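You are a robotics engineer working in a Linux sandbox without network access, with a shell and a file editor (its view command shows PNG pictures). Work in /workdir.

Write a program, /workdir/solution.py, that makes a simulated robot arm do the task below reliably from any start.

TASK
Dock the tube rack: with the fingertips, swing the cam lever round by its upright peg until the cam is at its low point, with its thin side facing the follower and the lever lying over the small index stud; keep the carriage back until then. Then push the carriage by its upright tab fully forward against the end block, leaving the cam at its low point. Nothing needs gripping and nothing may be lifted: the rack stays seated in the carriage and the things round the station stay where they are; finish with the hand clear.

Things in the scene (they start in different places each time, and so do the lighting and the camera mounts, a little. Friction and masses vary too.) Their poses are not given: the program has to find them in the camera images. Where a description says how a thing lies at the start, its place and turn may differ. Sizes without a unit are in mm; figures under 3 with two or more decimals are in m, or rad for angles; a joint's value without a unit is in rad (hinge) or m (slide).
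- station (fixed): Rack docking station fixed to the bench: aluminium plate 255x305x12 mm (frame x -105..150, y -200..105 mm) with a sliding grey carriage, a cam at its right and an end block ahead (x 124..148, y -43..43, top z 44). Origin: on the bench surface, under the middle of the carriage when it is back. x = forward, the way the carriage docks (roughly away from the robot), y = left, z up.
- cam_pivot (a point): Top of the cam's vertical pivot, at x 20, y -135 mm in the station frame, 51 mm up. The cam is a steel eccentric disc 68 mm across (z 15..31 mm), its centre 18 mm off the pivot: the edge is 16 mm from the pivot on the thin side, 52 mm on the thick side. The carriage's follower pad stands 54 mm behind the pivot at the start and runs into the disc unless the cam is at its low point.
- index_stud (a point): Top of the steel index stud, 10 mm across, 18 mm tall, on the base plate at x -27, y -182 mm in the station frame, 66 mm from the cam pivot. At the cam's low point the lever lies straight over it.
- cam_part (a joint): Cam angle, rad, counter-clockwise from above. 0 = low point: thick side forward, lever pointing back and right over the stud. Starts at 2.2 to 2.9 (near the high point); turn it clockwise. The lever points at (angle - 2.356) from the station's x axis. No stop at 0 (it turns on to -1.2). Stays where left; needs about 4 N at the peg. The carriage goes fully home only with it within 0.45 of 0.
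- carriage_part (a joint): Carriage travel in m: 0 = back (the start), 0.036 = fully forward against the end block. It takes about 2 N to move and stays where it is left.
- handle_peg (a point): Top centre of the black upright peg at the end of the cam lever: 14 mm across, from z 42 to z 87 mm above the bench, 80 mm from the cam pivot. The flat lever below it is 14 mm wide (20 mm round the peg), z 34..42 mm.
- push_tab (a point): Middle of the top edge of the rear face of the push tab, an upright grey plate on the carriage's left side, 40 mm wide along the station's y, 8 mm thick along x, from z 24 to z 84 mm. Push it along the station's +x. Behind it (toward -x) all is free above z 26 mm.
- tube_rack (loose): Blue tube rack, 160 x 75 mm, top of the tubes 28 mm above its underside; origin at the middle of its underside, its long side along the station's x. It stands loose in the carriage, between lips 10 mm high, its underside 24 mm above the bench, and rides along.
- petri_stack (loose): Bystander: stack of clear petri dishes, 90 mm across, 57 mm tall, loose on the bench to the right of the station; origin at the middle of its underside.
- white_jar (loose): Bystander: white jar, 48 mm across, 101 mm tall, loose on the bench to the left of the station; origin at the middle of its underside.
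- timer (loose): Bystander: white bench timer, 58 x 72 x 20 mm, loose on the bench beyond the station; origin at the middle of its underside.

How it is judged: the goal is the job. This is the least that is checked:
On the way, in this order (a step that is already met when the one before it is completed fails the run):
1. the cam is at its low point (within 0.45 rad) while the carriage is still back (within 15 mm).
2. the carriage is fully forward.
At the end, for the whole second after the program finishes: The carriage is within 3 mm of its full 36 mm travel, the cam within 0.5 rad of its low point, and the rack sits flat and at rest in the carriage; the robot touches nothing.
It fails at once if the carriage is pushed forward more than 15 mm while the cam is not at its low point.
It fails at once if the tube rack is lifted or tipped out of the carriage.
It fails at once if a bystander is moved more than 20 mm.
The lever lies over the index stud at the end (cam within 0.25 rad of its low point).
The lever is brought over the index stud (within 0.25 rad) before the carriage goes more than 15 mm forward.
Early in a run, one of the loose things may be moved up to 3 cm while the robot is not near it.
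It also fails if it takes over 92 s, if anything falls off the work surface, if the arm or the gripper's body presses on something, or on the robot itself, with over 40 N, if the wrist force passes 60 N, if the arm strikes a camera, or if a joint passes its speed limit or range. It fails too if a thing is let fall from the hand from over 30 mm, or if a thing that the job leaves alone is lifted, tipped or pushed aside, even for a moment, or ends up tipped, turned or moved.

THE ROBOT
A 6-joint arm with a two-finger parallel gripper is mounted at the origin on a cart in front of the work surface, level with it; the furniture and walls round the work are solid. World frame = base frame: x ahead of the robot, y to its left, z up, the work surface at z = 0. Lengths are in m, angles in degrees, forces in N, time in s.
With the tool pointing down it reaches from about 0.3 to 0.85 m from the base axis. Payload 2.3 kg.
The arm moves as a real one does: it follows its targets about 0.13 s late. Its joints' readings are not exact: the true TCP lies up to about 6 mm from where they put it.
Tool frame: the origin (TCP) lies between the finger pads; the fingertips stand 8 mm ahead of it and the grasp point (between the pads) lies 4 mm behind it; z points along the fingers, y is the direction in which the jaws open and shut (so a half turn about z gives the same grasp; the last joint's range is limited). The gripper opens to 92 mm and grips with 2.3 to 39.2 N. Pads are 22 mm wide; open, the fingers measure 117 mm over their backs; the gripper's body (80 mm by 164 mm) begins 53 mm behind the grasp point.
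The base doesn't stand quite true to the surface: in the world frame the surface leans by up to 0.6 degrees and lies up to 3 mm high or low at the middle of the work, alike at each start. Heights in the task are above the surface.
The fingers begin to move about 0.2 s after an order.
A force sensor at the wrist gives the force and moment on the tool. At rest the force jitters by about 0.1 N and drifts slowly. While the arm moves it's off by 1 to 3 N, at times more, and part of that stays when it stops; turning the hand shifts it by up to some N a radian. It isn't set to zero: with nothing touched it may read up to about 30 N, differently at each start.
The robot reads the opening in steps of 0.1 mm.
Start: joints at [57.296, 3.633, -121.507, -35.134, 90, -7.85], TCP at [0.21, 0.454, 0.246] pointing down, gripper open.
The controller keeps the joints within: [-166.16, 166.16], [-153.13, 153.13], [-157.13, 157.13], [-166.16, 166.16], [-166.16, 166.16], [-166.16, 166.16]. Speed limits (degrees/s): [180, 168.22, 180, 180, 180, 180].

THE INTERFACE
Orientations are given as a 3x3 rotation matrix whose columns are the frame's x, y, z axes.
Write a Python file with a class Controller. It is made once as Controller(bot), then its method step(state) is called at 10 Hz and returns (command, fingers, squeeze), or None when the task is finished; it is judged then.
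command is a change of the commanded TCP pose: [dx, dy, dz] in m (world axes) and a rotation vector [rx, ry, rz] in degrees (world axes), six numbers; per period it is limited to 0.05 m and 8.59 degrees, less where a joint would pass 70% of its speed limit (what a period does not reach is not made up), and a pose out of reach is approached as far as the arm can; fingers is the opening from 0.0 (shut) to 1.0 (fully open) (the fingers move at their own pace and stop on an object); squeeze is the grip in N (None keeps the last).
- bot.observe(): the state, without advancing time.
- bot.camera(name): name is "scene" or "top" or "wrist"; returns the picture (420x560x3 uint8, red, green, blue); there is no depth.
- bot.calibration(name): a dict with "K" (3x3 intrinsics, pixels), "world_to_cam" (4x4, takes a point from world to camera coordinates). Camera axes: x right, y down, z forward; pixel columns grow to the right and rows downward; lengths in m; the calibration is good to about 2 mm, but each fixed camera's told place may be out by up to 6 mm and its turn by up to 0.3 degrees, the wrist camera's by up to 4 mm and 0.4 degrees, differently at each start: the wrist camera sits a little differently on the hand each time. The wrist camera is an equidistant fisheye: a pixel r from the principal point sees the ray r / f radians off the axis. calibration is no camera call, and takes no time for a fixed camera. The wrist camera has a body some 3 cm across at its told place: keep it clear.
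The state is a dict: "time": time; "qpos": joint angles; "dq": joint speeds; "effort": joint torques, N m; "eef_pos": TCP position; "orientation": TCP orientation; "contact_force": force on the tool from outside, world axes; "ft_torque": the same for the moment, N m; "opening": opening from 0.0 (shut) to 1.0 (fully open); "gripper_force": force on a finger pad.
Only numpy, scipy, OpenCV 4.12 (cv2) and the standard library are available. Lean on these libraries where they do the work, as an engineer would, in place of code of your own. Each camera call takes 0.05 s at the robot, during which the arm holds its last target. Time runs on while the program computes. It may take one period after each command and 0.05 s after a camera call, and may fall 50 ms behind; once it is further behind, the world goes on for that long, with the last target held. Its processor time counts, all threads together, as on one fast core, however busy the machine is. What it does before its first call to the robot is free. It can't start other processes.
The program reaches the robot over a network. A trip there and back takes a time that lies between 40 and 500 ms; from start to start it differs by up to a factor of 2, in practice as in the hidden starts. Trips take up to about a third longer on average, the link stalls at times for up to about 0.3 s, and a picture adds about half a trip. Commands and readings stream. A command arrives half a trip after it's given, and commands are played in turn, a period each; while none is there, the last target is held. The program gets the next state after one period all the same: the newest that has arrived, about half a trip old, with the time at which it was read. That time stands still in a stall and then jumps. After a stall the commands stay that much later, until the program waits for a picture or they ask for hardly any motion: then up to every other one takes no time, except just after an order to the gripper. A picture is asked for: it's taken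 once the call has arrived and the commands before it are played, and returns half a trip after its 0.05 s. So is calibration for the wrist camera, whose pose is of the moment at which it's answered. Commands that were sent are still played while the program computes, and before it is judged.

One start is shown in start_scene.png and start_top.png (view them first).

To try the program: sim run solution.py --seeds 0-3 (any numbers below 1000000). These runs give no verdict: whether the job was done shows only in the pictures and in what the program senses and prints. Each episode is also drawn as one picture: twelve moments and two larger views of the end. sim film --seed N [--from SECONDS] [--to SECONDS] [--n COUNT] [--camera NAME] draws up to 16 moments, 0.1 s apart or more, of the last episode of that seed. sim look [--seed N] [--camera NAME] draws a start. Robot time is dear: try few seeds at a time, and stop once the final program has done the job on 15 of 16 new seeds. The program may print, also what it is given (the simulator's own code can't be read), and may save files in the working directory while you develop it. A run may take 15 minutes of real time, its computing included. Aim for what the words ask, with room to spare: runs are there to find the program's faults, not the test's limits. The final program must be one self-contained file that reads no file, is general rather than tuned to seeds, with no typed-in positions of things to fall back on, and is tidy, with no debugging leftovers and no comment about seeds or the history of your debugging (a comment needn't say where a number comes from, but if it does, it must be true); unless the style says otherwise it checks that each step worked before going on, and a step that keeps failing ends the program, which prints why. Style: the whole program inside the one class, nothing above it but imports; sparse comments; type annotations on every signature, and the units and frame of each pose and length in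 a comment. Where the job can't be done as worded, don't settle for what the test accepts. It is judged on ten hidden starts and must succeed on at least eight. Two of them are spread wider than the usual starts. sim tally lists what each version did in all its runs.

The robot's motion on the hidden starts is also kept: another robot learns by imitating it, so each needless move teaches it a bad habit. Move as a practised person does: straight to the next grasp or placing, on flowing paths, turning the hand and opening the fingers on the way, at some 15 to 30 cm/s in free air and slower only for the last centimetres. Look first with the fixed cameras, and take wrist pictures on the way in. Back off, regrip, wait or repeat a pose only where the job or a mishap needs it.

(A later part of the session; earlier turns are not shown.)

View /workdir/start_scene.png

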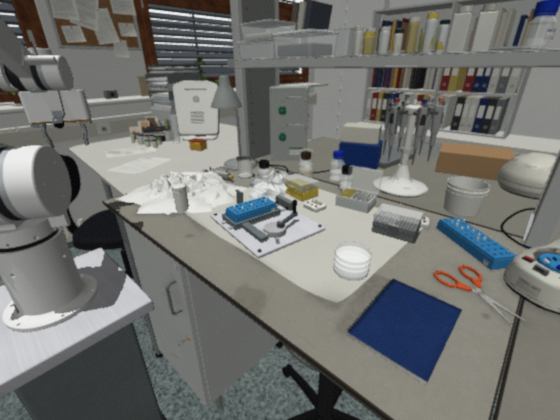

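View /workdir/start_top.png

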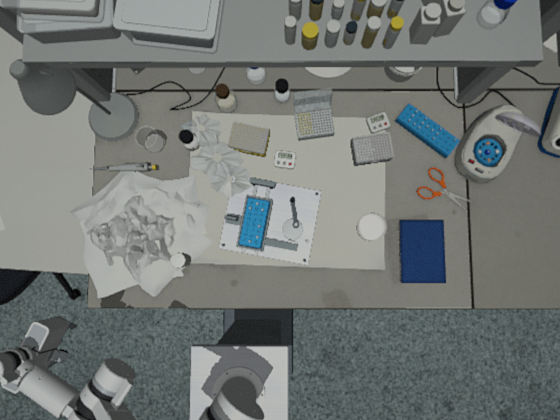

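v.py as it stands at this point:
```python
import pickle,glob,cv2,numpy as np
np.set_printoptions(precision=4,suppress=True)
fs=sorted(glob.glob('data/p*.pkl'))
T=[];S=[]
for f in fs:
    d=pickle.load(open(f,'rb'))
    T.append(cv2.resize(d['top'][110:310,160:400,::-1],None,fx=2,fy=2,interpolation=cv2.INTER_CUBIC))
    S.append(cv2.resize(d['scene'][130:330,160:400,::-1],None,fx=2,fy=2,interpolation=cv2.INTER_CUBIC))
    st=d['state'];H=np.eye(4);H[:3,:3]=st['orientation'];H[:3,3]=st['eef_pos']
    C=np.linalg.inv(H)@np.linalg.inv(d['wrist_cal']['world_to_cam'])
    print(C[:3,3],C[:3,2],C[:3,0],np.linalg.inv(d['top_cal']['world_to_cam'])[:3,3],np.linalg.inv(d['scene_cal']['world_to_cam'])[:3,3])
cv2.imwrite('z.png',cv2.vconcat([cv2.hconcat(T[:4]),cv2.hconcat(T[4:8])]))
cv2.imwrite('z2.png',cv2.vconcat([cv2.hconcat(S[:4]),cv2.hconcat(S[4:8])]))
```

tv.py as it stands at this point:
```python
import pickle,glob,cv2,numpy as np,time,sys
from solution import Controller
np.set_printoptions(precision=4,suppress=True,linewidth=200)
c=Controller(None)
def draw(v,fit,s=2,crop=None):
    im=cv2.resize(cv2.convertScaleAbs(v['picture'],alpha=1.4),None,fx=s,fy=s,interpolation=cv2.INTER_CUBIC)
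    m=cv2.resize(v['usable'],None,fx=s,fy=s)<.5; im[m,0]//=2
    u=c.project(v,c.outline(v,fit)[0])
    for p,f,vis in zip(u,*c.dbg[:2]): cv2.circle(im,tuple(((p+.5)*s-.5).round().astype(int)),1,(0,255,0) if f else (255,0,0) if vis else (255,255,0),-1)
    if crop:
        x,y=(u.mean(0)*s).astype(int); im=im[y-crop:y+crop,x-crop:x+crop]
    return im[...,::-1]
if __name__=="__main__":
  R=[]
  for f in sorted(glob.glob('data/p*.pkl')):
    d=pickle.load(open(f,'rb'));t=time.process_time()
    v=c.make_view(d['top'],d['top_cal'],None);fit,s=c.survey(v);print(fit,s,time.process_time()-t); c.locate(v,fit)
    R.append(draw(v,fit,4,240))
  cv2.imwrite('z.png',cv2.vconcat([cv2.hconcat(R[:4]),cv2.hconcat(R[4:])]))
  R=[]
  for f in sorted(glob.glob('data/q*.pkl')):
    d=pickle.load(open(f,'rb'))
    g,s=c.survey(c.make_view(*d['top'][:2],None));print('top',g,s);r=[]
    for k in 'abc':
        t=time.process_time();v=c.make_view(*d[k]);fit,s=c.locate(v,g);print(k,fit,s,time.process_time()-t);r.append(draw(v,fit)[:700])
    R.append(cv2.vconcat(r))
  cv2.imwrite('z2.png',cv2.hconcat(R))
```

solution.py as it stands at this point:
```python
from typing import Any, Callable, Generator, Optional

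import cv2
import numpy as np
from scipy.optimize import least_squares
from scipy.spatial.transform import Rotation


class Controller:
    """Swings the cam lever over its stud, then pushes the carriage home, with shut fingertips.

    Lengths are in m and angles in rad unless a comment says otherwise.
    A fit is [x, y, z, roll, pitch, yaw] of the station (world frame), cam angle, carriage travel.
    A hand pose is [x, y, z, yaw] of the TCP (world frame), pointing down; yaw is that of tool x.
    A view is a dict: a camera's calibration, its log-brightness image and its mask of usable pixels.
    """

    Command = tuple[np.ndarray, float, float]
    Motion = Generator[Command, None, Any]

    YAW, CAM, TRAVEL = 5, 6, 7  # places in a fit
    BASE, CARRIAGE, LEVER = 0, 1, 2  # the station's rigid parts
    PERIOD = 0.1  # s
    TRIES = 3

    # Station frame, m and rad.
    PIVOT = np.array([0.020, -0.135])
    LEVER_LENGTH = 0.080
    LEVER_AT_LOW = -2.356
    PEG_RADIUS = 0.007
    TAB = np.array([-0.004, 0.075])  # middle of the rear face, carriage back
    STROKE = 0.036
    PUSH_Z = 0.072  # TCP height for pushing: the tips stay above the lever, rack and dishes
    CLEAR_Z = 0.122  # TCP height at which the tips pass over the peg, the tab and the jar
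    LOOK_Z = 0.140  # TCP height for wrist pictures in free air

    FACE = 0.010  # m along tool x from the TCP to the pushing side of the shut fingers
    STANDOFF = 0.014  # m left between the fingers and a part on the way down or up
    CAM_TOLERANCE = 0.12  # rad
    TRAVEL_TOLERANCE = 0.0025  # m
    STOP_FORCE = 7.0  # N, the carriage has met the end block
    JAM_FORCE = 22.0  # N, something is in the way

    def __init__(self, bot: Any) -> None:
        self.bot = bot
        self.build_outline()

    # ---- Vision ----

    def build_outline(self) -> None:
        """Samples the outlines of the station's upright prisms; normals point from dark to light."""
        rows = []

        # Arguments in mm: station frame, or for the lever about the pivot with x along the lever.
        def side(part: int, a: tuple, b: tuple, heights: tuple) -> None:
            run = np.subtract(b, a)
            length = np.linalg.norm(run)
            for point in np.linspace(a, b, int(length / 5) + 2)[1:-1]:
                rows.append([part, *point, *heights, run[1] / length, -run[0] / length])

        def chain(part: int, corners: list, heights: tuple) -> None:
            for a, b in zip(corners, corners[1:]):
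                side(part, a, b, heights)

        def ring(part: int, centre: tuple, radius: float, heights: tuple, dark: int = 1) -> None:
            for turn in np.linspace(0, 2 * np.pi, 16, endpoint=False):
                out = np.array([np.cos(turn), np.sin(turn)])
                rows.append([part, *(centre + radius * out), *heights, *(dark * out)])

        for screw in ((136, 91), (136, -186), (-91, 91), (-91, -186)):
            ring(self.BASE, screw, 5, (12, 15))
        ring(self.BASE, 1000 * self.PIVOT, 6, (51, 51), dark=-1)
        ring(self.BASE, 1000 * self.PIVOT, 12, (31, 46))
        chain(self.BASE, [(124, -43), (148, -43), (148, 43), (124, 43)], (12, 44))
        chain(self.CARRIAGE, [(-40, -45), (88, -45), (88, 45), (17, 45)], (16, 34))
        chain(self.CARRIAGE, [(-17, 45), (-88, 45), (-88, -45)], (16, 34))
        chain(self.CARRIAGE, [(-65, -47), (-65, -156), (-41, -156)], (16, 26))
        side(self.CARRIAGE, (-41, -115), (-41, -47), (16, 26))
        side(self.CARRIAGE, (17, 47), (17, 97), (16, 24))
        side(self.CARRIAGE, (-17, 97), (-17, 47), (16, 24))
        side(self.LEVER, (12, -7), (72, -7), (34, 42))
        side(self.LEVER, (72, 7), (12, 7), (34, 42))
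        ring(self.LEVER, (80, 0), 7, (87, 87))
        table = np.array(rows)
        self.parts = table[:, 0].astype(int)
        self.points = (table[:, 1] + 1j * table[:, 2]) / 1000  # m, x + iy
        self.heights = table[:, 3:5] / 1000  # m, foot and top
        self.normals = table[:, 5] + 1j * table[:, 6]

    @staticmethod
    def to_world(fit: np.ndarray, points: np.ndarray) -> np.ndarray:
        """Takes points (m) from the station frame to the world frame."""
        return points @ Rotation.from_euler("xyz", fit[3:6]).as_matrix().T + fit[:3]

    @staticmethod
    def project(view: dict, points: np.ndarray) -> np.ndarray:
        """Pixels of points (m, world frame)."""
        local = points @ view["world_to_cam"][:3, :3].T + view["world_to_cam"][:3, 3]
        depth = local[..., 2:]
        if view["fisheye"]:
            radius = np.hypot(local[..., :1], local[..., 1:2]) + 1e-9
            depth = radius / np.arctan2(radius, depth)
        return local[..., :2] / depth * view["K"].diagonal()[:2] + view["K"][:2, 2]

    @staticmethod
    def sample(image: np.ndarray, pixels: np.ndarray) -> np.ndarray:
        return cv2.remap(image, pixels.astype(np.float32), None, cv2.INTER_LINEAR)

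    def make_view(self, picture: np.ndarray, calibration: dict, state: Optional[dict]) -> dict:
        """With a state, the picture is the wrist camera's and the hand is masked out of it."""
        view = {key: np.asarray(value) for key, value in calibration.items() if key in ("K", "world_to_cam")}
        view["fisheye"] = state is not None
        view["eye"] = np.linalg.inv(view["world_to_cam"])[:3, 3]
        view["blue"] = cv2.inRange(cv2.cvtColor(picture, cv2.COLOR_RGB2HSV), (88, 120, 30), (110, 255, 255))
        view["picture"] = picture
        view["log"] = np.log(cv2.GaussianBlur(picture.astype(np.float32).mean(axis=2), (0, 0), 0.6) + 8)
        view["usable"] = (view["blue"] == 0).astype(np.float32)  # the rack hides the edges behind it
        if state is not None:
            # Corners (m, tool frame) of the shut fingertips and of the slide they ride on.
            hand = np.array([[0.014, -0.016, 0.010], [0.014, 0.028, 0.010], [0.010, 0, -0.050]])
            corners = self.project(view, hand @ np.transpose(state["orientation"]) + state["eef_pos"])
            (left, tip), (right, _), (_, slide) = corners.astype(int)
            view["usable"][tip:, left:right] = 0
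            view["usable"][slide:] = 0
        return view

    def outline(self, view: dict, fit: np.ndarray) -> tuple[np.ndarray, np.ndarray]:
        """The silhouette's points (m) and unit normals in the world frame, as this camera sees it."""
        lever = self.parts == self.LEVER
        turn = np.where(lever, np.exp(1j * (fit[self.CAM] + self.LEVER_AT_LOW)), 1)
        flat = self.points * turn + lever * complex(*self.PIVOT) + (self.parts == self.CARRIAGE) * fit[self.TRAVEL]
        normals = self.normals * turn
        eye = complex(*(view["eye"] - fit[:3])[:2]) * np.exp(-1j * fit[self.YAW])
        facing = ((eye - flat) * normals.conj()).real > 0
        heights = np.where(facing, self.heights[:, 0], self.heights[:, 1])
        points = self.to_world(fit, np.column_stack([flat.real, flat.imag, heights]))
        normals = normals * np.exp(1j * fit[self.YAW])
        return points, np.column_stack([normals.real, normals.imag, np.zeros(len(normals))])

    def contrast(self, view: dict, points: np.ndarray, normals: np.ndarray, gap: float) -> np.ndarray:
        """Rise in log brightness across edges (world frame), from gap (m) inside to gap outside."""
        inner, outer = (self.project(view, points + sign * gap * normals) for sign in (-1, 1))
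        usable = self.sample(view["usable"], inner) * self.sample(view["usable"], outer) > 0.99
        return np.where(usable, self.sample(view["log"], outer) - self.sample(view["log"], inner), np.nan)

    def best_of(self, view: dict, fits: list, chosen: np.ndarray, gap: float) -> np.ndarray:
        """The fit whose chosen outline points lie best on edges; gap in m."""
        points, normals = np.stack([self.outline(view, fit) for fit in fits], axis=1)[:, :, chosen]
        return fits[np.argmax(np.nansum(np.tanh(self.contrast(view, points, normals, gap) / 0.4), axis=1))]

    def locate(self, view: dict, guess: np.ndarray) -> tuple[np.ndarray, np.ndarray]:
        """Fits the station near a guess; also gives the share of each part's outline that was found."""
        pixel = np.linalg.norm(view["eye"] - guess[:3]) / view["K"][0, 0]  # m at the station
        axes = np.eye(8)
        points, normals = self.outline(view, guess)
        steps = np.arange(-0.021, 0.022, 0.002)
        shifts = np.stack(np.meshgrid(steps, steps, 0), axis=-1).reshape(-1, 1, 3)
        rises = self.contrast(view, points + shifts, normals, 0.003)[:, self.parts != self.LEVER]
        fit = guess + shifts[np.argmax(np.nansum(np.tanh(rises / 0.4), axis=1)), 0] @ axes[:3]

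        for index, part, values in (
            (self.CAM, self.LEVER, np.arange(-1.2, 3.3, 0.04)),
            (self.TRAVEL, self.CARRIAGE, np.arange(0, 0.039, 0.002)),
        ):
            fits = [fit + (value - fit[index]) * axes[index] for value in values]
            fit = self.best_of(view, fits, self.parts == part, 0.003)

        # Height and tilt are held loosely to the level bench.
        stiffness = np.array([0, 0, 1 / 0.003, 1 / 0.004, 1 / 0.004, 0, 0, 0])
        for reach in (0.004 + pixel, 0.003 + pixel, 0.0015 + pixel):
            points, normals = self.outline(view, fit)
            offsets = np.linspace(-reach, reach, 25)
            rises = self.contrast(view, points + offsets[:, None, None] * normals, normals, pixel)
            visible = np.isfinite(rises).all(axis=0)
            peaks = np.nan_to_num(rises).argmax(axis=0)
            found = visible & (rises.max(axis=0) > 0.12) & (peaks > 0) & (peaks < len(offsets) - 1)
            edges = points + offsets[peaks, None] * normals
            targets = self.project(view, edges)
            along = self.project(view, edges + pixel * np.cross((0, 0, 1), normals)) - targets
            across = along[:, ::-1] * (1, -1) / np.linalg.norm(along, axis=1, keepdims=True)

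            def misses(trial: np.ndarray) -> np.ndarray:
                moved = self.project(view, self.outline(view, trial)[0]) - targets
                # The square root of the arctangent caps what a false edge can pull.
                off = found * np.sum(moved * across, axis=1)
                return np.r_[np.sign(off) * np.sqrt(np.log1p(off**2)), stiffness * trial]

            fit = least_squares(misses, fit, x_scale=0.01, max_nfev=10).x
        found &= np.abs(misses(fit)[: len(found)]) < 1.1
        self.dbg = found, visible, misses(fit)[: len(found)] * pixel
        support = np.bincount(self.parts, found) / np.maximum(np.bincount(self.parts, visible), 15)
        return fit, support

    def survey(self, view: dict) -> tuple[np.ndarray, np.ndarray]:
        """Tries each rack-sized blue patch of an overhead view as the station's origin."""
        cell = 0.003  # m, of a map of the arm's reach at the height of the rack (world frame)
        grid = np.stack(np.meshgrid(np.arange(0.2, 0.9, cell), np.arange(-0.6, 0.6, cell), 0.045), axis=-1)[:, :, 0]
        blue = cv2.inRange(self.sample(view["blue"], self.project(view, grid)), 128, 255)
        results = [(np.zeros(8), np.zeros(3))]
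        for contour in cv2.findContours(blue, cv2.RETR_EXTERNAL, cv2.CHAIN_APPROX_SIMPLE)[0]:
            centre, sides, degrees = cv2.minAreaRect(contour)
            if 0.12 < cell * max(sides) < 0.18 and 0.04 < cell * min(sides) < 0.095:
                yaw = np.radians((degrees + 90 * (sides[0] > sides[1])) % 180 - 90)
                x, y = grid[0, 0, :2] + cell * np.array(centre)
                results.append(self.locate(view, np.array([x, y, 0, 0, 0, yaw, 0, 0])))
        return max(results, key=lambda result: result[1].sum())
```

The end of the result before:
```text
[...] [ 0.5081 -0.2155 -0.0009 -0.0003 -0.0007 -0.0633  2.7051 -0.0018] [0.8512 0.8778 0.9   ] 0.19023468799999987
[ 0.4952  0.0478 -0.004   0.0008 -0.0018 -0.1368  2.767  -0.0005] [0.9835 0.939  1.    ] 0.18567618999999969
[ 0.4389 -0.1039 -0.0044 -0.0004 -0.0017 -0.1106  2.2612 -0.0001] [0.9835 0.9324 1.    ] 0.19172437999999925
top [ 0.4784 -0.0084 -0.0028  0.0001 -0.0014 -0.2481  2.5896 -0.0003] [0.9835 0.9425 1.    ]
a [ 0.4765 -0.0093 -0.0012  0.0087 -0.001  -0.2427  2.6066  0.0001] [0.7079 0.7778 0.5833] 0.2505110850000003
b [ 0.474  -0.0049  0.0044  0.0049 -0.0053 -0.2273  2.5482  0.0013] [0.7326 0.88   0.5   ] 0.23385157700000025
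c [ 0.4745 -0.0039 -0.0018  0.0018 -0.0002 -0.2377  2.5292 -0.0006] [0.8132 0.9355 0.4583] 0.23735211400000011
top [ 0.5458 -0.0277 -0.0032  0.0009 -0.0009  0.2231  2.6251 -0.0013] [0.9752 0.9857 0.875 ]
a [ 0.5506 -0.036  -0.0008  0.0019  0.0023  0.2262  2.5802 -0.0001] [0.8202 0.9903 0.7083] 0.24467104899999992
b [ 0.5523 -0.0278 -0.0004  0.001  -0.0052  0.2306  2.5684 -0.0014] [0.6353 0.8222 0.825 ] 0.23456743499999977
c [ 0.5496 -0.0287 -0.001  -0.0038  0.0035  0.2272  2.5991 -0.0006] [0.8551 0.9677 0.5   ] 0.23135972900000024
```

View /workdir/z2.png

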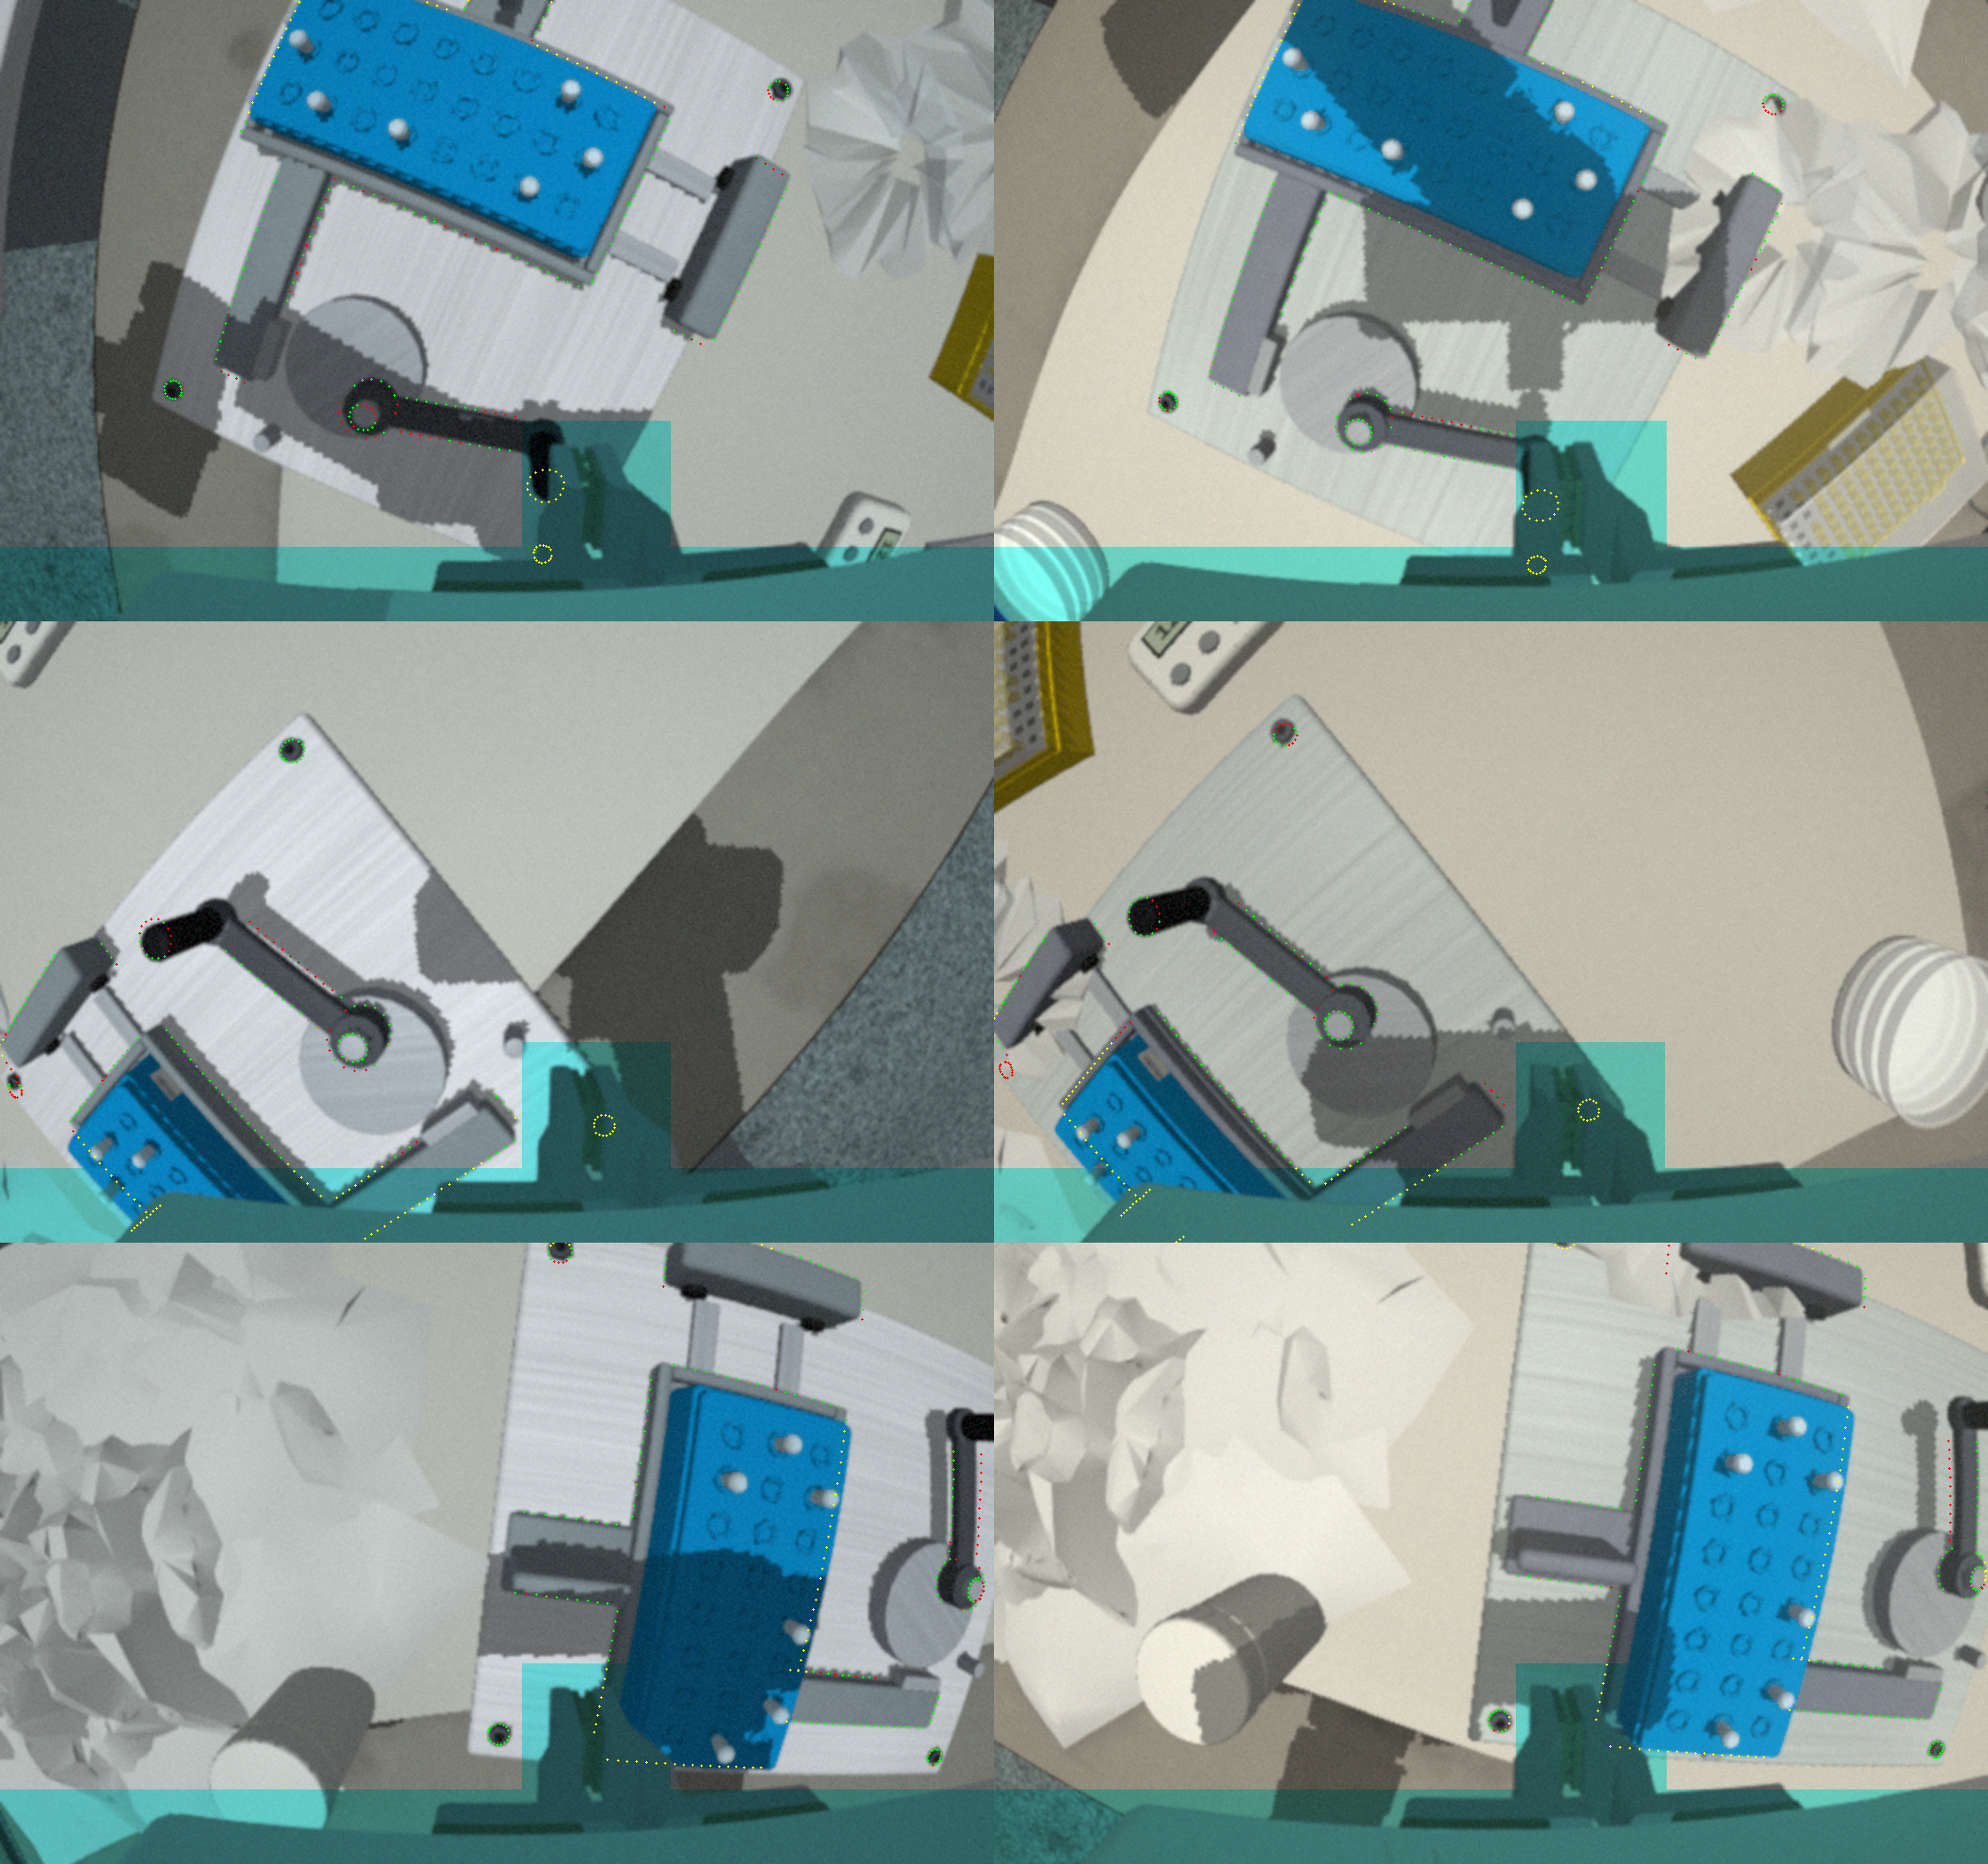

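```bash
cd /workdir; cat > solution.py <<'E'
from collections import deque
from typing import Any, Generator, Optional

import cv2
import numpy as np
from scipy.interpolate import interp1d
from scipy.ndimage import convolve1d
from scipy.optimize import least_squares
from scipy.spatial.transform import Rotation


class Controller:
    """Swings the cam lever over its stud, then pushes the carriage home, with shut fingertips.

    Lengths are in m and angles in rad unless a comment says otherwise.
    A fit is [x, y, z, roll, pitch, yaw] of the station (world frame), cam angle, carriage travel.
    A pose is [x, y, z, yaw] of the TCP (world frame), pointing down; yaw is that of tool x.
    A leg is a pose to go to and the speed (m/s) to go there at.
    A view is a camera's calibration with the images made from one of its pictures.
    """

    Command = tuple[np.ndarray, float, float]
    Motion = Generator[Command, None, Any]
    Leg = tuple[np.ndarray, float]

    YAW, CAM, TRAVEL = 5, 6, 7  # places in a fit
    BASE, CARRIAGE, LEVER = 0, 1, 2  # the station's rigid parts
    PERIOD = 0.1  # s
    TRIES = 3

    # Station frame, m and rad.
    PIVOT = np.array([0.020, -0.135])
    LEVER_LENGTH = 0.080
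    LEVER_AT_LOW = -2.356
    PEG_RADIUS = 0.007
    TAB = np.array([-0.004, 0.075])  # middle of the rear face, carriage back
    STROKE = 0.036
    PUSH_Z = 0.072  # TCP height for pushing: the tips stay above the lever, rack and dishes
    CLEAR_Z = 0.122  # TCP height at which the tips pass over the peg and the tab
    LOOK_Z = 0.140  # TCP height for wrist pictures in free air

    FACE = 0.010  # m along tool x from the TCP to a pushing side of the shut fingers
    STANDOFF = 0.014  # m between the fingers and a part on the way down or up
    END_ZONE = 0.006  # m either side of where the carriage is expected to stop
    CAM_TOLERANCE = 0.12  # rad
    TRAVEL_TOLERANCE = 0.0025  # m
    MIN_SUPPORT = 0.3  # share of a part's outline that must be found in a picture
    STOP_FORCE = 6.0  # N, the carriage has met the end block
    JAM_FORCE = 20.0  # N, something is in the way

    FREE, NEAR, SWING, TOUCH, CREEP = 0.27, 0.15, 0.10, 0.05, 0.008  # m/s
    TURN_RATE = np.radians(75)  # rad/s
    WRIST_RANGE = np.radians(156)  # rad, hand yaw either side of the base's bearing

    def __init__(self, bot: Any) -> None:
        self.bot = bot
        self.build_outline()
        self.forces = deque(maxlen=15)  # N, world axes
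        self.program = self.run()

    def step(self, state: dict) -> Optional[Command]:
        self.state = state
        self.forces.append(state["contact_force"])
        try:
            return next(self.program, None)
        except RuntimeError as reason:
            print(f"Gave up: {reason}")
            return None

    # ---- The job ----

    def run(self) -> Motion:
        fit = self.find_station()
        wrist = self.bot.calibration("wrist")
        self.wrist_k = np.asarray(wrist["K"])
        self.tool_to_cam = wrist["world_to_cam"] @ self.tool_to_world(self.bot.observe())
        self.read_pose()
        fit, way_out = yield from self.turn_cam(fit)
        yield from self.dock_carriage(fit, way_out)

    def find_station(self) -> np.ndarray:
        calibration = self.bot.calibration("top")
        for _ in range(self.TRIES):
            view = self.make_view(self.bot.camera("top"), calibration["K"], calibration["world_to_cam"], False)
            fit, support = self.survey(view)
            if support.min() > self.MIN_SUPPORT:
                return fit
        raise RuntimeError("the station was not found in the top picture")

    def turn_cam(self, fit: np.ndarray) -> Motion:
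        """Gives the station's fit and the legs that lift the hand away from the peg."""
        way_out, problem = [], ""
        for _ in range(self.TRIES):
            side = np.sign(fit[self.CAM])
            above = self.at_peg(fit, fit[self.CAM], side, self.STANDOFF, self.LOOK_Z)
            yield from self.follow(way_out + self.fly_to(above))
            way_out = []
            seen, support = yield from self.look(fit)
            if support[[self.BASE, self.LEVER]].min() < self.MIN_SUPPORT:
                problem = "the wrist camera does not show the lever"
                continue
            fit = seen
            if abs(fit[self.CAM]) < self.CAM_TOLERANCE:
                return fit, []

            jammed = yield from self.follow(self.swing(fit), guarded=True)
            if jammed:
                self.read_pose()
            way_out = self.lift_off(fit, side)
            seen, support = yield from self.look(fit)
            lever_seen = support[[self.BASE, self.LEVER]].min() >= self.MIN_SUPPORT
            fit[self.CAM] = seen[self.CAM] if lever_seen else side * self.CAM_TOLERANCE
            if lever_seen and abs(fit[self.CAM]) < self.CAM_TOLERANCE:
                # The hand faced nearly opposite ways in the two pictures: their mean cancels the mount's error.
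                pivot = np.r_[self.PIVOT, self.PUSH_Z]
                fit[:2] += (self.to_world(seen, pivot) - self.to_world(fit, pivot))[:2] / 2
                print(f"Cam at {fit[self.CAM]:.2f} rad")
                return fit, way_out
            problem = "the lever did not come to lie over the stud"
        yield from self.follow(way_out)
        raise RuntimeError(problem)

    def dock_carriage(self, fit: np.ndarray, way_out: list[Leg]) -> Motion:
        for _ in range(self.TRIES):
            start = fit[self.TRAVEL] - self.STANDOFF
            push = [
                (self.at_tab(fit, start, self.CLEAR_Z), self.FREE),
                (self.at_tab(fit, start, self.PUSH_Z), self.NEAR),
                (self.at_tab(fit, self.STROKE - self.END_ZONE, self.PUSH_Z), self.TOUCH),
                (self.at_tab(fit, self.STROKE + 1.5 * self.END_ZONE, self.PUSH_Z), self.CREEP),
            ]
            yield from self.follow(way_out + push, guarded=True, stop=self.at_tab(fit, self.STROKE, self.PUSH_Z))
            yield from self.follow(self.lift_off(fit, -1, self.LOOK_Z))
            way_out = []
            seen, support = yield from self.look(fit)
            if support[[self.BASE, self.CARRIAGE]].min() >= self.MIN_SUPPORT:
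                fit = seen
                if fit[self.TRAVEL] > self.STROKE - self.TRAVEL_TOLERANCE:
                    print(f"Docked: carriage at {1000 * fit[self.TRAVEL]:.1f} mm")
                    return
        raise RuntimeError("the carriage was not seen to reach the end block")

    # ---- Paths ----

    def at_peg(self, fit: np.ndarray, cam: float, side: float, gap: float, height: float) -> np.ndarray:
        """Pose gap (m) from the peg at a cam angle; side +1 pushes clockwise; height (m) in the station frame."""
        lever = cam + self.LEVER_AT_LOW
        tip = self.PIVOT + self.LEVER_LENGTH * np.array([np.cos(lever), np.sin(lever)])
        peg = self.to_world(fit, np.r_[tip, height])
        bearing = np.arctan2(peg[1], peg[0])
        yaw = bearing + np.clip(fit[self.YAW] + lever + np.pi / 2 - bearing, -self.WRIST_RANGE, self.WRIST_RANGE)
        reach = side * (self.PEG_RADIUS + self.FACE + gap)
        return np.r_[peg + reach * np.array([np.cos(yaw), np.sin(yaw), 0]), yaw]

    def at_tab(self, fit: np.ndarray, travel: float, height: float) -> np.ndarray:
        """Pose that touches the tab at a carriage travel (m); height (m) in the station frame."""
        return np.r_[self.to_world(fit, np.r_[self.TAB + (travel - self.FACE, 0), height]), fit[self.YAW]]

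    def fly_to(self, pose: np.ndarray) -> list[Leg]:
        """A straight flight that eases off over its last 2 cm."""
        way = pose - self.pose
        return [(pose - way * 0.02 / max(np.linalg.norm(way[:3]), 0.02), self.FREE), (pose, self.SWING)]

    def swing(self, fit: np.ndarray) -> list[Leg]:
        cam, side = fit[self.CAM], np.sign(fit[self.CAM])
        return [
            (self.at_peg(fit, cam, side, self.STANDOFF, self.CLEAR_Z - 0.01), self.NEAR),
            (self.at_peg(fit, cam, side, self.STANDOFF, self.PUSH_Z), self.NEAR),
            *(
                (self.at_peg(fit, angle, side, 0, self.PUSH_Z), self.SWING if 0.1 < abs(angle) < abs(cam) else self.TOUCH)
                for angle in np.linspace(cam, 0, 40)
            ),
        ]

    def lift_off(self, fit: np.ndarray, side: float, height: float = CLEAR_Z) -> list[Leg]:
        """Draws back along side * tool x while rising to a height (m, station frame)."""
        back = side * self.STANDOFF * np.array([np.cos(self.pose[3]), np.sin(self.pose[3]), 0, 0])
        top = self.pose + back
        top[2] = fit[2] + height
        return [(self.pose + 0.7 * back + (0, 0, 0.004, 0), self.SWING), (top, self.NEAR)]

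    # ---- Motion ----

    @staticmethod
    def tool_to_world(state: dict) -> np.ndarray:
        return np.block([[np.asarray(state["orientation"]), np.reshape(state["eef_pos"], (3, 1))], [np.eye(4)[3]]])

    def read_pose(self) -> None:
        """Takes the measured pose for the commanded one."""
        state = self.bot.observe()
        self.attitude = Rotation.from_matrix(state["orientation"])
        self.pose = np.r_[state["eef_pos"], self.attitude.as_euler("xyz")[2]]

    def command(self, pose: np.ndarray) -> Command:
        attitude = Rotation.from_euler("xz", [np.pi, pose[3]])
        change = np.r_[pose[:3] - self.pose[:3], (attitude * self.attitude.inv()).as_rotvec(degrees=True)]
        self.pose, self.attitude = pose, attitude
        return change, 0.0, 15.0

    def follow(self, legs: list[Leg], guarded: bool = False, stop: Optional[np.ndarray] = None) -> Motion:
        """Flows through the legs; gives True if force ended it early, on a jam or near the stop pose."""
        if not legs:
            return False
        poses = np.array([self.pose, *(pose for pose, _ in legs)])
        steps = np.diff(poses, axis=0)
        spans = np.linalg.norm(steps[:, :3], axis=1) / [speed for _, speed in legs]
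        times = np.r_[0, np.cumsum(np.maximum(spans, np.abs(steps[:, 3]) / self.TURN_RATE) + 1e-6)]
        clock = np.arange(-self.PERIOD, times[-1] + 3 * self.PERIOD, self.PERIOD)
        path = interp1d(times, poses, axis=0)(np.clip(clock, 0, times[-1]))
        for pose in convolve1d(path, np.array([1, 3, 4, 3, 1]) / 12, axis=0, mode="nearest"):
            load = self.forces[-1] - np.median(self.forces, axis=0)
            if guarded and np.linalg.norm(load) > self.JAM_FORCE:
                return True
            if stop is not None and np.linalg.norm(self.state["eef_pos"] - stop[:3]) < 2 * self.END_ZONE:
                if -load[:2] @ (np.cos(stop[3]), np.sin(stop[3])) > self.STOP_FORCE:
                    return True
            yield self.command(pose)
        return False

    def look(self, guess: np.ndarray) -> Motion:
        """Gives the fit and support from a wrist picture, taken once the arm has caught up."""
        yield self.command(self.pose)
        picture = self.bot.camera("wrist")
        world_to_cam = self.tool_to_cam @ np.linalg.inv(self.tool_to_world(self.bot.observe()))
        return self.locate(self.make_view(picture, self.wrist_k, world_to_cam, True), guess)

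    # ---- Vision ----

    def build_outline(self) -> None:
        """Samples the outlines of the station's upright prisms; normals point from dark to light."""
        rows = []

        # Arguments in mm: station frame, or for the lever about the pivot with x along the lever.
        def chain(part: int, corners: list, heights: tuple) -> None:
            for start, end in zip(corners, corners[1:]):
                run = np.subtract(end, start)
                length = np.linalg.norm(run)
                for point in np.linspace(start, end, int(length / 5) + 2)[1:-1]:
                    rows.append([part, *point, *heights, run[1] / length, -run[0] / length])

        def ring(part: int, centre: tuple, radius: float, heights: tuple, outward: int = 1) -> None:
            for turn in np.linspace(0, 2 * np.pi, 16, endpoint=False):
                out = np.array([np.cos(turn), np.sin(turn)])
                rows.append([part, *(centre + radius * out), *heights, *(outward * out)])

        for screw in ((136, 91), (136, -186), (-91, 91), (-91, -186)):
            ring(self.BASE, screw, 5, (12, 15))
        ring(self.BASE, tuple(1000 * self.PIVOT), 6, (51, 51), outward=-1)  # bright pivot pin
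        ring(self.BASE, tuple(1000 * self.PIVOT), 12, (31, 46))  # dark hub
        chain(self.BASE, [(124, -43), (148, -43), (148, 43), (124, 43)], (12, 44))  # end block
        chain(self.CARRIAGE, [(-40, -45), (88, -45), (88, 45), (17, 45)], (16, 34))
        chain(self.CARRIAGE, [(-17, 45), (-88, 45), (-88, -45)], (16, 34))
        chain(self.CARRIAGE, [(-65, -47), (-65, -156), (-41, -156)], (16, 26))  # follower arm
        chain(self.CARRIAGE, [(-41, -115), (-41, -47)], (16, 26))
        chain(self.CARRIAGE, [(17, 47), (17, 97), (-17, 97), (-17, 47)], (16, 24))  # foot of the tab
        chain(self.LEVER, [(12, -6), (72, -6)], (34, 42))
        chain(self.LEVER, [(72, 6), (12, 6)], (34, 42))
        ring(self.LEVER, (80, 0), 7, (87, 87))  # top of the peg
        table = np.array(rows)
        self.parts = table[:, 0].astype(int)
        self.points = (table[:, 1] + 1j * table[:, 2]) / 1000  # m, x + iy
        self.heights = table[:, 3:5] / 1000  # m, foot and top
        self.normals = table[:, 5] + 1j * table[:, 6]

    @staticmethod
    def to_world(fit: np.ndarray, points: np.ndarray) -> np.ndarray:
        """Takes points (m) from the station frame to the world frame."""
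        return points @ Rotation.from_euler("xyz", fit[3:6]).as_matrix().T + fit[:3]

    @staticmethod
    def project(view: dict, points: np.ndarray) -> np.ndarray:
        """Pixels of points (m, world frame)."""
        local = points @ view["world_to_cam"][:3, :3].T + view["world_to_cam"][:3, 3]
        depth = local[..., 2:]
        if view["fisheye"]:
            radius = np.hypot(local[..., :1], local[..., 1:2]) + 1e-9
            depth = radius / np.arctan2(radius, depth)
        return local[..., :2] / depth * view["K"].diagonal()[:2] + view["K"][:2, 2]

    @staticmethod
    def sample(image: np.ndarray, pixels: np.ndarray) -> np.ndarray:
        return cv2.remap(image, pixels.astype(np.float32), None, cv2.INTER_LINEAR)

    def make_view(self, picture: np.ndarray, k: np.ndarray, world_to_cam: np.ndarray, wrist: bool) -> dict:
        view = {"K": np.asarray(k), "world_to_cam": np.asarray(world_to_cam), "fisheye": wrist}
        view["eye"] = np.linalg.inv(world_to_cam)[:3, 3]  # m, world frame
        view["log"] = np.log(cv2.GaussianBlur(cv2.transform(np.float32(picture), np.ones((1, 3)) / 3), (0, 0), 0.6) + 8)
        view["blue"] = cv2.inRange(cv2.cvtColor(picture, cv2.COLOR_RGB2HSV), (88, 120, 30), (110, 255, 255))
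        view["usable"] = np.float32(view["blue"] == 0)  # the rack hides the edges behind it
        if wrist:
            # So does the hand: corners (m, tool frame) round the shut tips, and the slide they ride on.
            hand = np.array([[0.014, -0.016, 0.010], [0.014, 0.028, 0.010], [0.010, 0, -0.050]])
            corners = self.project({**view, "world_to_cam": self.tool_to_cam}, hand)
            (left, tip), (right, _), (_, slide) = corners.astype(int)
            view["usable"][tip:, left:right] = 0
            view["usable"][slide:] = 0
        return view

    def outline(self, view: dict, fit: np.ndarray) -> tuple[np.ndarray, np.ndarray]:
        """The silhouette's points (m) and unit normals in the world frame, as this camera sees it."""
        lever = self.parts == self.LEVER
        turn = np.where(lever, np.exp(1j * (fit[self.CAM] + self.LEVER_AT_LOW)), 1)
        flat = self.points * turn + lever * complex(*self.PIVOT) + (self.parts == self.CARRIAGE) * fit[self.TRAVEL]
        normals = self.normals * turn
        eye = complex(*(view["eye"] - fit[:3])[:2]) * np.exp(-1j * fit[self.YAW])
        facing = ((eye - flat) * normals.conj()).real > 0
        heights = np.where(facing, self.heights[:, 0], self.heights[:, 1])
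        points = self.to_world(fit, np.column_stack([flat.real, flat.imag, heights]))
        normals = normals * np.exp(1j * fit[self.YAW])
        return points, np.column_stack([normals.real, normals.imag, np.zeros(len(normals))])

    def contrast(self, view: dict, points: np.ndarray, normals: np.ndarray, gap: float) -> np.ndarray:
        """Rise in log brightness across edges (world frame), from gap (m) inside to gap outside; NaN if hidden."""
        inner, outer = (self.project(view, points + sign * gap * normals) for sign in (-1, 1))
        usable = self.sample(view["usable"], inner) * self.sample(view["usable"], outer) > 0.99
        return np.where(usable, self.sample(view["log"], outer) - self.sample(view["log"], inner), np.nan)

    def best_match(self, view: dict, points: np.ndarray, normals: np.ndarray) -> int:
        """Which of several outlines (m, world frame) lies best on the picture's edges."""
        return int(np.argmax(np.nansum(np.tanh(self.contrast(view, points, normals, 0.003) / 0.4), axis=1)))

    def locate(self, view: dict, guess: np.ndarray) -> tuple[np.ndarray, np.ndarray]:
        """Fits the station near a guess; also gives the support, the share of each part's outline found."""
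        fit = guess.copy()
        steps = np.arange(-0.021, 0.022, 0.003)  # m, world frame
        shifts = np.stack(np.meshgrid(steps, steps, 0), axis=-1).reshape(-1, 1, 3)
        points, normals = np.array(self.outline(view, fit))[:, self.parts != self.LEVER]
        fit[:3] += shifts[self.best_match(view, points + shifts, normals), 0]
        for index, part, values in (
            (self.CAM, self.LEVER, np.arange(-1.2, 3.4, 0.05)),
            (self.TRAVEL, self.CARRIAGE, np.arange(0, 0.039, 0.002)),
        ):
            outlines = [self.outline(view, np.r_[fit[:index], value, fit[index + 1 :]]) for value in values]
            fit[index] = values[self.best_match(view, *np.stack(outlines, axis=1)[:, :, self.parts == part])]
        for reach in (0.004, 0.003, 0.0015):
            fit, support = self.refine(view, fit, reach)
        return fit, support

    def refine(self, view: dict, fit: np.ndarray, reach: float) -> tuple[np.ndarray, np.ndarray]:
        """Draws the outline onto the strongest edges within reach (m) of it; gives the fit and support."""
        pixel = np.linalg.norm(view["eye"] - fit[:3]) / view["K"][0, 0]  # m at the station
        points, normals = self.outline(view, fit)
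        offsets = np.linspace(-1, 1, 25) * (reach + pixel)
        rises = self.contrast(view, points + offsets[:, None, None] * normals, normals, pixel)
        visible = np.isfinite(rises).all(axis=0)
        peaks = np.nan_to_num(rises).argmax(axis=0)
        found = visible & (rises.max(axis=0) > 0.12) & (peaks > 0) & (peaks < len(offsets) - 1)

        # Misses are in pixels across each edge, linear in a small change of the fit.
        pixels = self.project(view, points)
        along = self.project(view, points + pixel * np.cross((0, 0, 1), normals)) - pixels
        across = along[:, ::-1] * (1, -1) / np.linalg.norm(along, axis=1, keepdims=True)
        misses = np.sum((pixels - self.project(view, points + offsets[peaks, None] * normals)) * across, axis=1)
        nudged = np.array([self.outline(view, fit + 1e-7 * axis)[0] for axis in np.eye(8)])
        slopes = np.sum((self.project(view, nudged) - pixels) * across, axis=2).T / 1e-7

        # Extra rows hold the height and tilt near the level bench, and whatever is unseen where it is.
        level = np.repeat(np.diag([1 / 0.006, 1 / 0.008, 1 / 0.008]), 6, axis=0) @ np.eye(8)[2:5]
        matrix = np.vstack([slopes[found], level, np.eye(8)])
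        start = np.r_[misses[found], level @ fit, np.zeros(8)]
        change = least_squares(
            lambda x: matrix @ x + start, np.zeros(8), lambda x: matrix.copy(), loss="cauchy", x_scale="jac", ftol=1e-4
        ).x
        found &= np.abs(misses + slopes @ change) < 1.5
        return fit + change, np.bincount(self.parts, found) / np.maximum(np.bincount(self.parts, visible), 15)

    def survey(self, view: dict) -> tuple[np.ndarray, np.ndarray]:
        """Tries each rack-sized blue patch of an overhead view as the station's origin; gives fit and support."""
        cell = 0.003  # m, of a map of the arm's reach at the height of the rack (world frame)
        grid = np.stack(np.meshgrid(np.arange(0.2, 0.9, cell), np.arange(-0.6, 0.6, cell), 0.045), axis=-1)[:, :, 0]
        blue = cv2.inRange(self.sample(view["blue"], self.project(view, grid)), 128, 255)
        results = [(np.zeros(8), np.zeros(3))]
        for contour in cv2.findContours(blue, cv2.RETR_EXTERNAL, cv2.CHAIN_APPROX_SIMPLE)[0]:
            centre, sides, degrees = cv2.minAreaRect(contour)
            if 0.12 < cell * max(sides) < 0.18 and 0.04 < cell * min(sides) < 0.095:
                yaw = np.radians((degrees + 90 * (sides[0] > sides[1])) % 180 - 90)
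                x, y = grid[0, 0, :2] + cell * np.array(centre)
                results.append(self.locate(view, np.array([x, y, 0, 0, 0, yaw, 0, 0])))
        return max(results, key=lambda result: result[1].sum())
E
cat > tail.py <<'E'

import pickle, os
Base=Controller
class Controller(Base):
    def __init__(s,bot):
        super().__init__(bot); s.rec={'log':[],'views':[]}
        np.set_printoptions(precision=4,suppress=True,linewidth=200)
    def make_view(s,*a):
        v=super().make_view(*a); v['args']=a; return v
    def locate(s,v,g):
        f,sup=super().locate(v,g); print(round(s.bot.observe()['time'],2),f,sup.round(2))
        s.rec['views'].append((v['args'],g.copy(),f.copy(),sup,getattr(s,'tool_to_cam',None))); return f,sup
    def step(s,st):
        c=super().step(st); s.rec['log'].append((st,getattr(s,'pose',None)))
        if c is None:
            n=f"/workdir/data/r{int(__import__('time').time())%100000}_{os.getpid()}.pkl"; pickle.dump(s.rec,open(n,'wb')); print(n)
        return c
E
cat > tv.py <<'E'
import pickle,glob,cv2,numpy as np,time,sys
from solution import Controller
np.set_printoptions(precision=4,suppress=True,linewidth=200)
c=Controller(None)
def draw(pic,v,fit,s=1.2):
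    im=cv2.resize(cv2.convertScaleAbs(pic,alpha=1.4),None,fx=s,fy=s,interpolation=cv2.INTER_CUBIC)
    u=c.project(v,c.outline(v,fit)[0])
    for p,k in zip(u,c.parts): cv2.circle(im,tuple(((p+.5)*s-.5).round().astype(int)),1,[(0,255,0),(255,0,0),(255,255,0)][k],-1)
    return im[...,::-1]
if __name__=="__main__":
  for f in sorted(glob.glob('data/p*.pkl')):
    d=pickle.load(open(f,'rb'));t=time.process_time()
    v=c.make_view(d['top'],d['top_cal']['K'],d['top_cal']['world_to_cam'],False);fit,s=c.survey(v);print(fit,s,time.process_time()-t)
  for f in sorted(glob.glob('data/q*.pkl')):
    d=pickle.load(open(f,'rb'))
    g,s=c.survey(c.make_view(d['top'][0],d['top'][1]['K'],d['top'][1]['world_to_cam'],False));print('top',g,s)
    for k in 'abc':
        im,cal,st=d[k];c.tool_to_cam=cal['world_to_cam']@c.tool_to_world(st)
        t=time.process_time();v=c.make_view(im,cal['K'],cal['world_to_cam'],True);fit,s=c.locate(v,g);print(k,fit,s,time.process_time()-t)
E
OMP_NUM_THREADS=1 python3 tv.py && cat solution.py tail.py > dev.py && sim run dev.py --seeds 0-1
```

```text
[ 0.5457 -0.0277 -0.0024  0.0005 -0.0008  0.2228  2.5957 -0.0012] [0.9669 0.987  0.775 ] 0.1102814929999999
[ 0.4952 -0.1435 -0.001  -0.0004 -0.0009  0.0409  2.7426 -0.0005] [0.9917 1.     1.    ] 0.07158133499999986
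[ 0.4784 -0.0084 -0.0024  0.0002 -0.001  -0.2483  2.5897 -0.0003] [0.9835 0.957  1.    ] 0.05384508600000015
[ 0.5905 -0.13   -0.0007 -0.0001 -0.0009 -0.2058  2.3931 -0.0008] [0.9339 0.8608 0.9   ] 0.055360458
[ 0.5113 -0.0964 -0.0033  0.0003 -0.001  -0.2171  2.8395 -0.0011] [0.8512 0.8539 1.    ] 0.05991964400000005
[ 0.5081 -0.2157 -0.0007 -0.0001 -0.0005 -0.0633  2.711  -0.0017] [0.8512 0.8969 0.925 ] 0.05741905800000002
[ 0.4951  0.0477 -0.0036  0.0004 -0.0013 -0.1369  2.7658 -0.0003] [0.9835 0.9318 1.    ] 0.05162739599999999
[ 0.4389 -0.1038 -0.0038 -0.0001 -0.0012 -0.1109  2.2618 -0.    ] [0.9835 0.9383 1.    ] 0.05221814700000005
top [ 0.4784 -0.0084 -0.0024  0.0002 -0.001  -0.2483  2.5897 -0.0003] [0.9835 0.957  1.    ]
a [ 0.4771 -0.0079 -0.0012  0.0007  0.0005 -0.2406  2.5769 -0.    ] [0.8652 0.6222 1.    ] 0.052067869000000044
b [ 0.474  -0.0051  0.0048  0.0042 -0.0016 -0.2265  2.569   0.0012] [0.7326 0.8776 0.7   ] 0.0561222509999999
c [ 0.4745 -0.0039 -0.0019  0.0017  0.0004 -0.2378  2.5643 -0.0005] [0.8022 0.8889 0.9583] 0.05299285999999981
top [ 0.5457 -0.0277 -0.0024  0.0005 -0.0008  0.2228  2.5957 -0.0012] [0.9669 0.987  0.775 ]
a [ 0.5506 -0.036  -0.0007  0.0009  0.0014  0.2263  2.575  -0.0002] [0.8427 0.9905 1.    ] 0.08743158200000001
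b [ 0.552  -0.0289  0.001  -0.0009 -0.0039  0.2347  2.5682 -0.0005] [0.6941 0.7347 0.775 ] 0.08625167499999997
c [ 0.5495 -0.0287 -0.0009 -0.0042  0.0025  0.2275  2.5619 -0.0006] [0.8406 0.9091 1.    ] 0.050977325999999934
seed 0: ran (14.65 s, 0.05 s of it while the program computed)
  peaks (forces smoothed over 0.04 s; joint_speed as a share of its limit): {'wrist_N': 55.7, 'joint_speed': 0.37}
  printed:
    0.26 [ 0.4784 -0.0084 -0.0024  0.0002 -0.001  -0.2483  2.5897 -0.0003] [0.98 0.96 1.  ]
    4.03 [ 0.4764 -0.0083 -0.0004  0.008   0.001  -0.2427  2.5877 -0.    ] [0.83 0.8  1.  ]
    7.93 [ 0.4716 -0.0054  0.0044  0.0014 -0.0018 -0.2158  0.0219  0.0016] [0.88 0.67 1.  ]
    Cam at 0.02 rad
    13.24 [ 0.4736 -0.0036 -0.002   0.002  -0.0021 -0.2389  0.0243  0.0356] [0.83 0.7  1.  ]
    Docked: carriage at 35.6 mm
    /workdir/data/r19328_1211.pkl
seed 1: ran (14.24 s, 0.05 s of it while the program computed)
  peaks (forces smoothed over 0.04 s; joint_speed as a share of its limit): {'wrist_N': 44.57, 'joint_speed': 0.36}
  printed:
    0.17 [ 0.5457 -0.0277 -0.0024  0.0005 -0.0008  0.2228  2.5957 -0.0012] [0.97 0.99 0.78]
    3.95 [ 0.5499 -0.0353 -0.0004 -0.      0.0011  0.2266  2.571  -0.0002] [0.84 0.96 1.  ]
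    7.72 [ 0.5507 -0.0305  0.0024  0.0011 -0.0014  0.2467 -0.0096  0.0014] [0.73 0.75 1.  ]
    Cam at -0.01 rad
    12.88 [ 0.5491 -0.0289 -0.0005 -0.0015 -0.0025  0.2276  0.0274  0.0357] [0.76 0.81 0.83]
    Docked: carriage at 35.7 mm
    /workdir/data/r19325_1212.pkl
seed 0 drawn, picture: /workdir/pics/film_12_0.png
seed 1 drawn, picture: /workdir/pics/film_12_1.png
2 run
```

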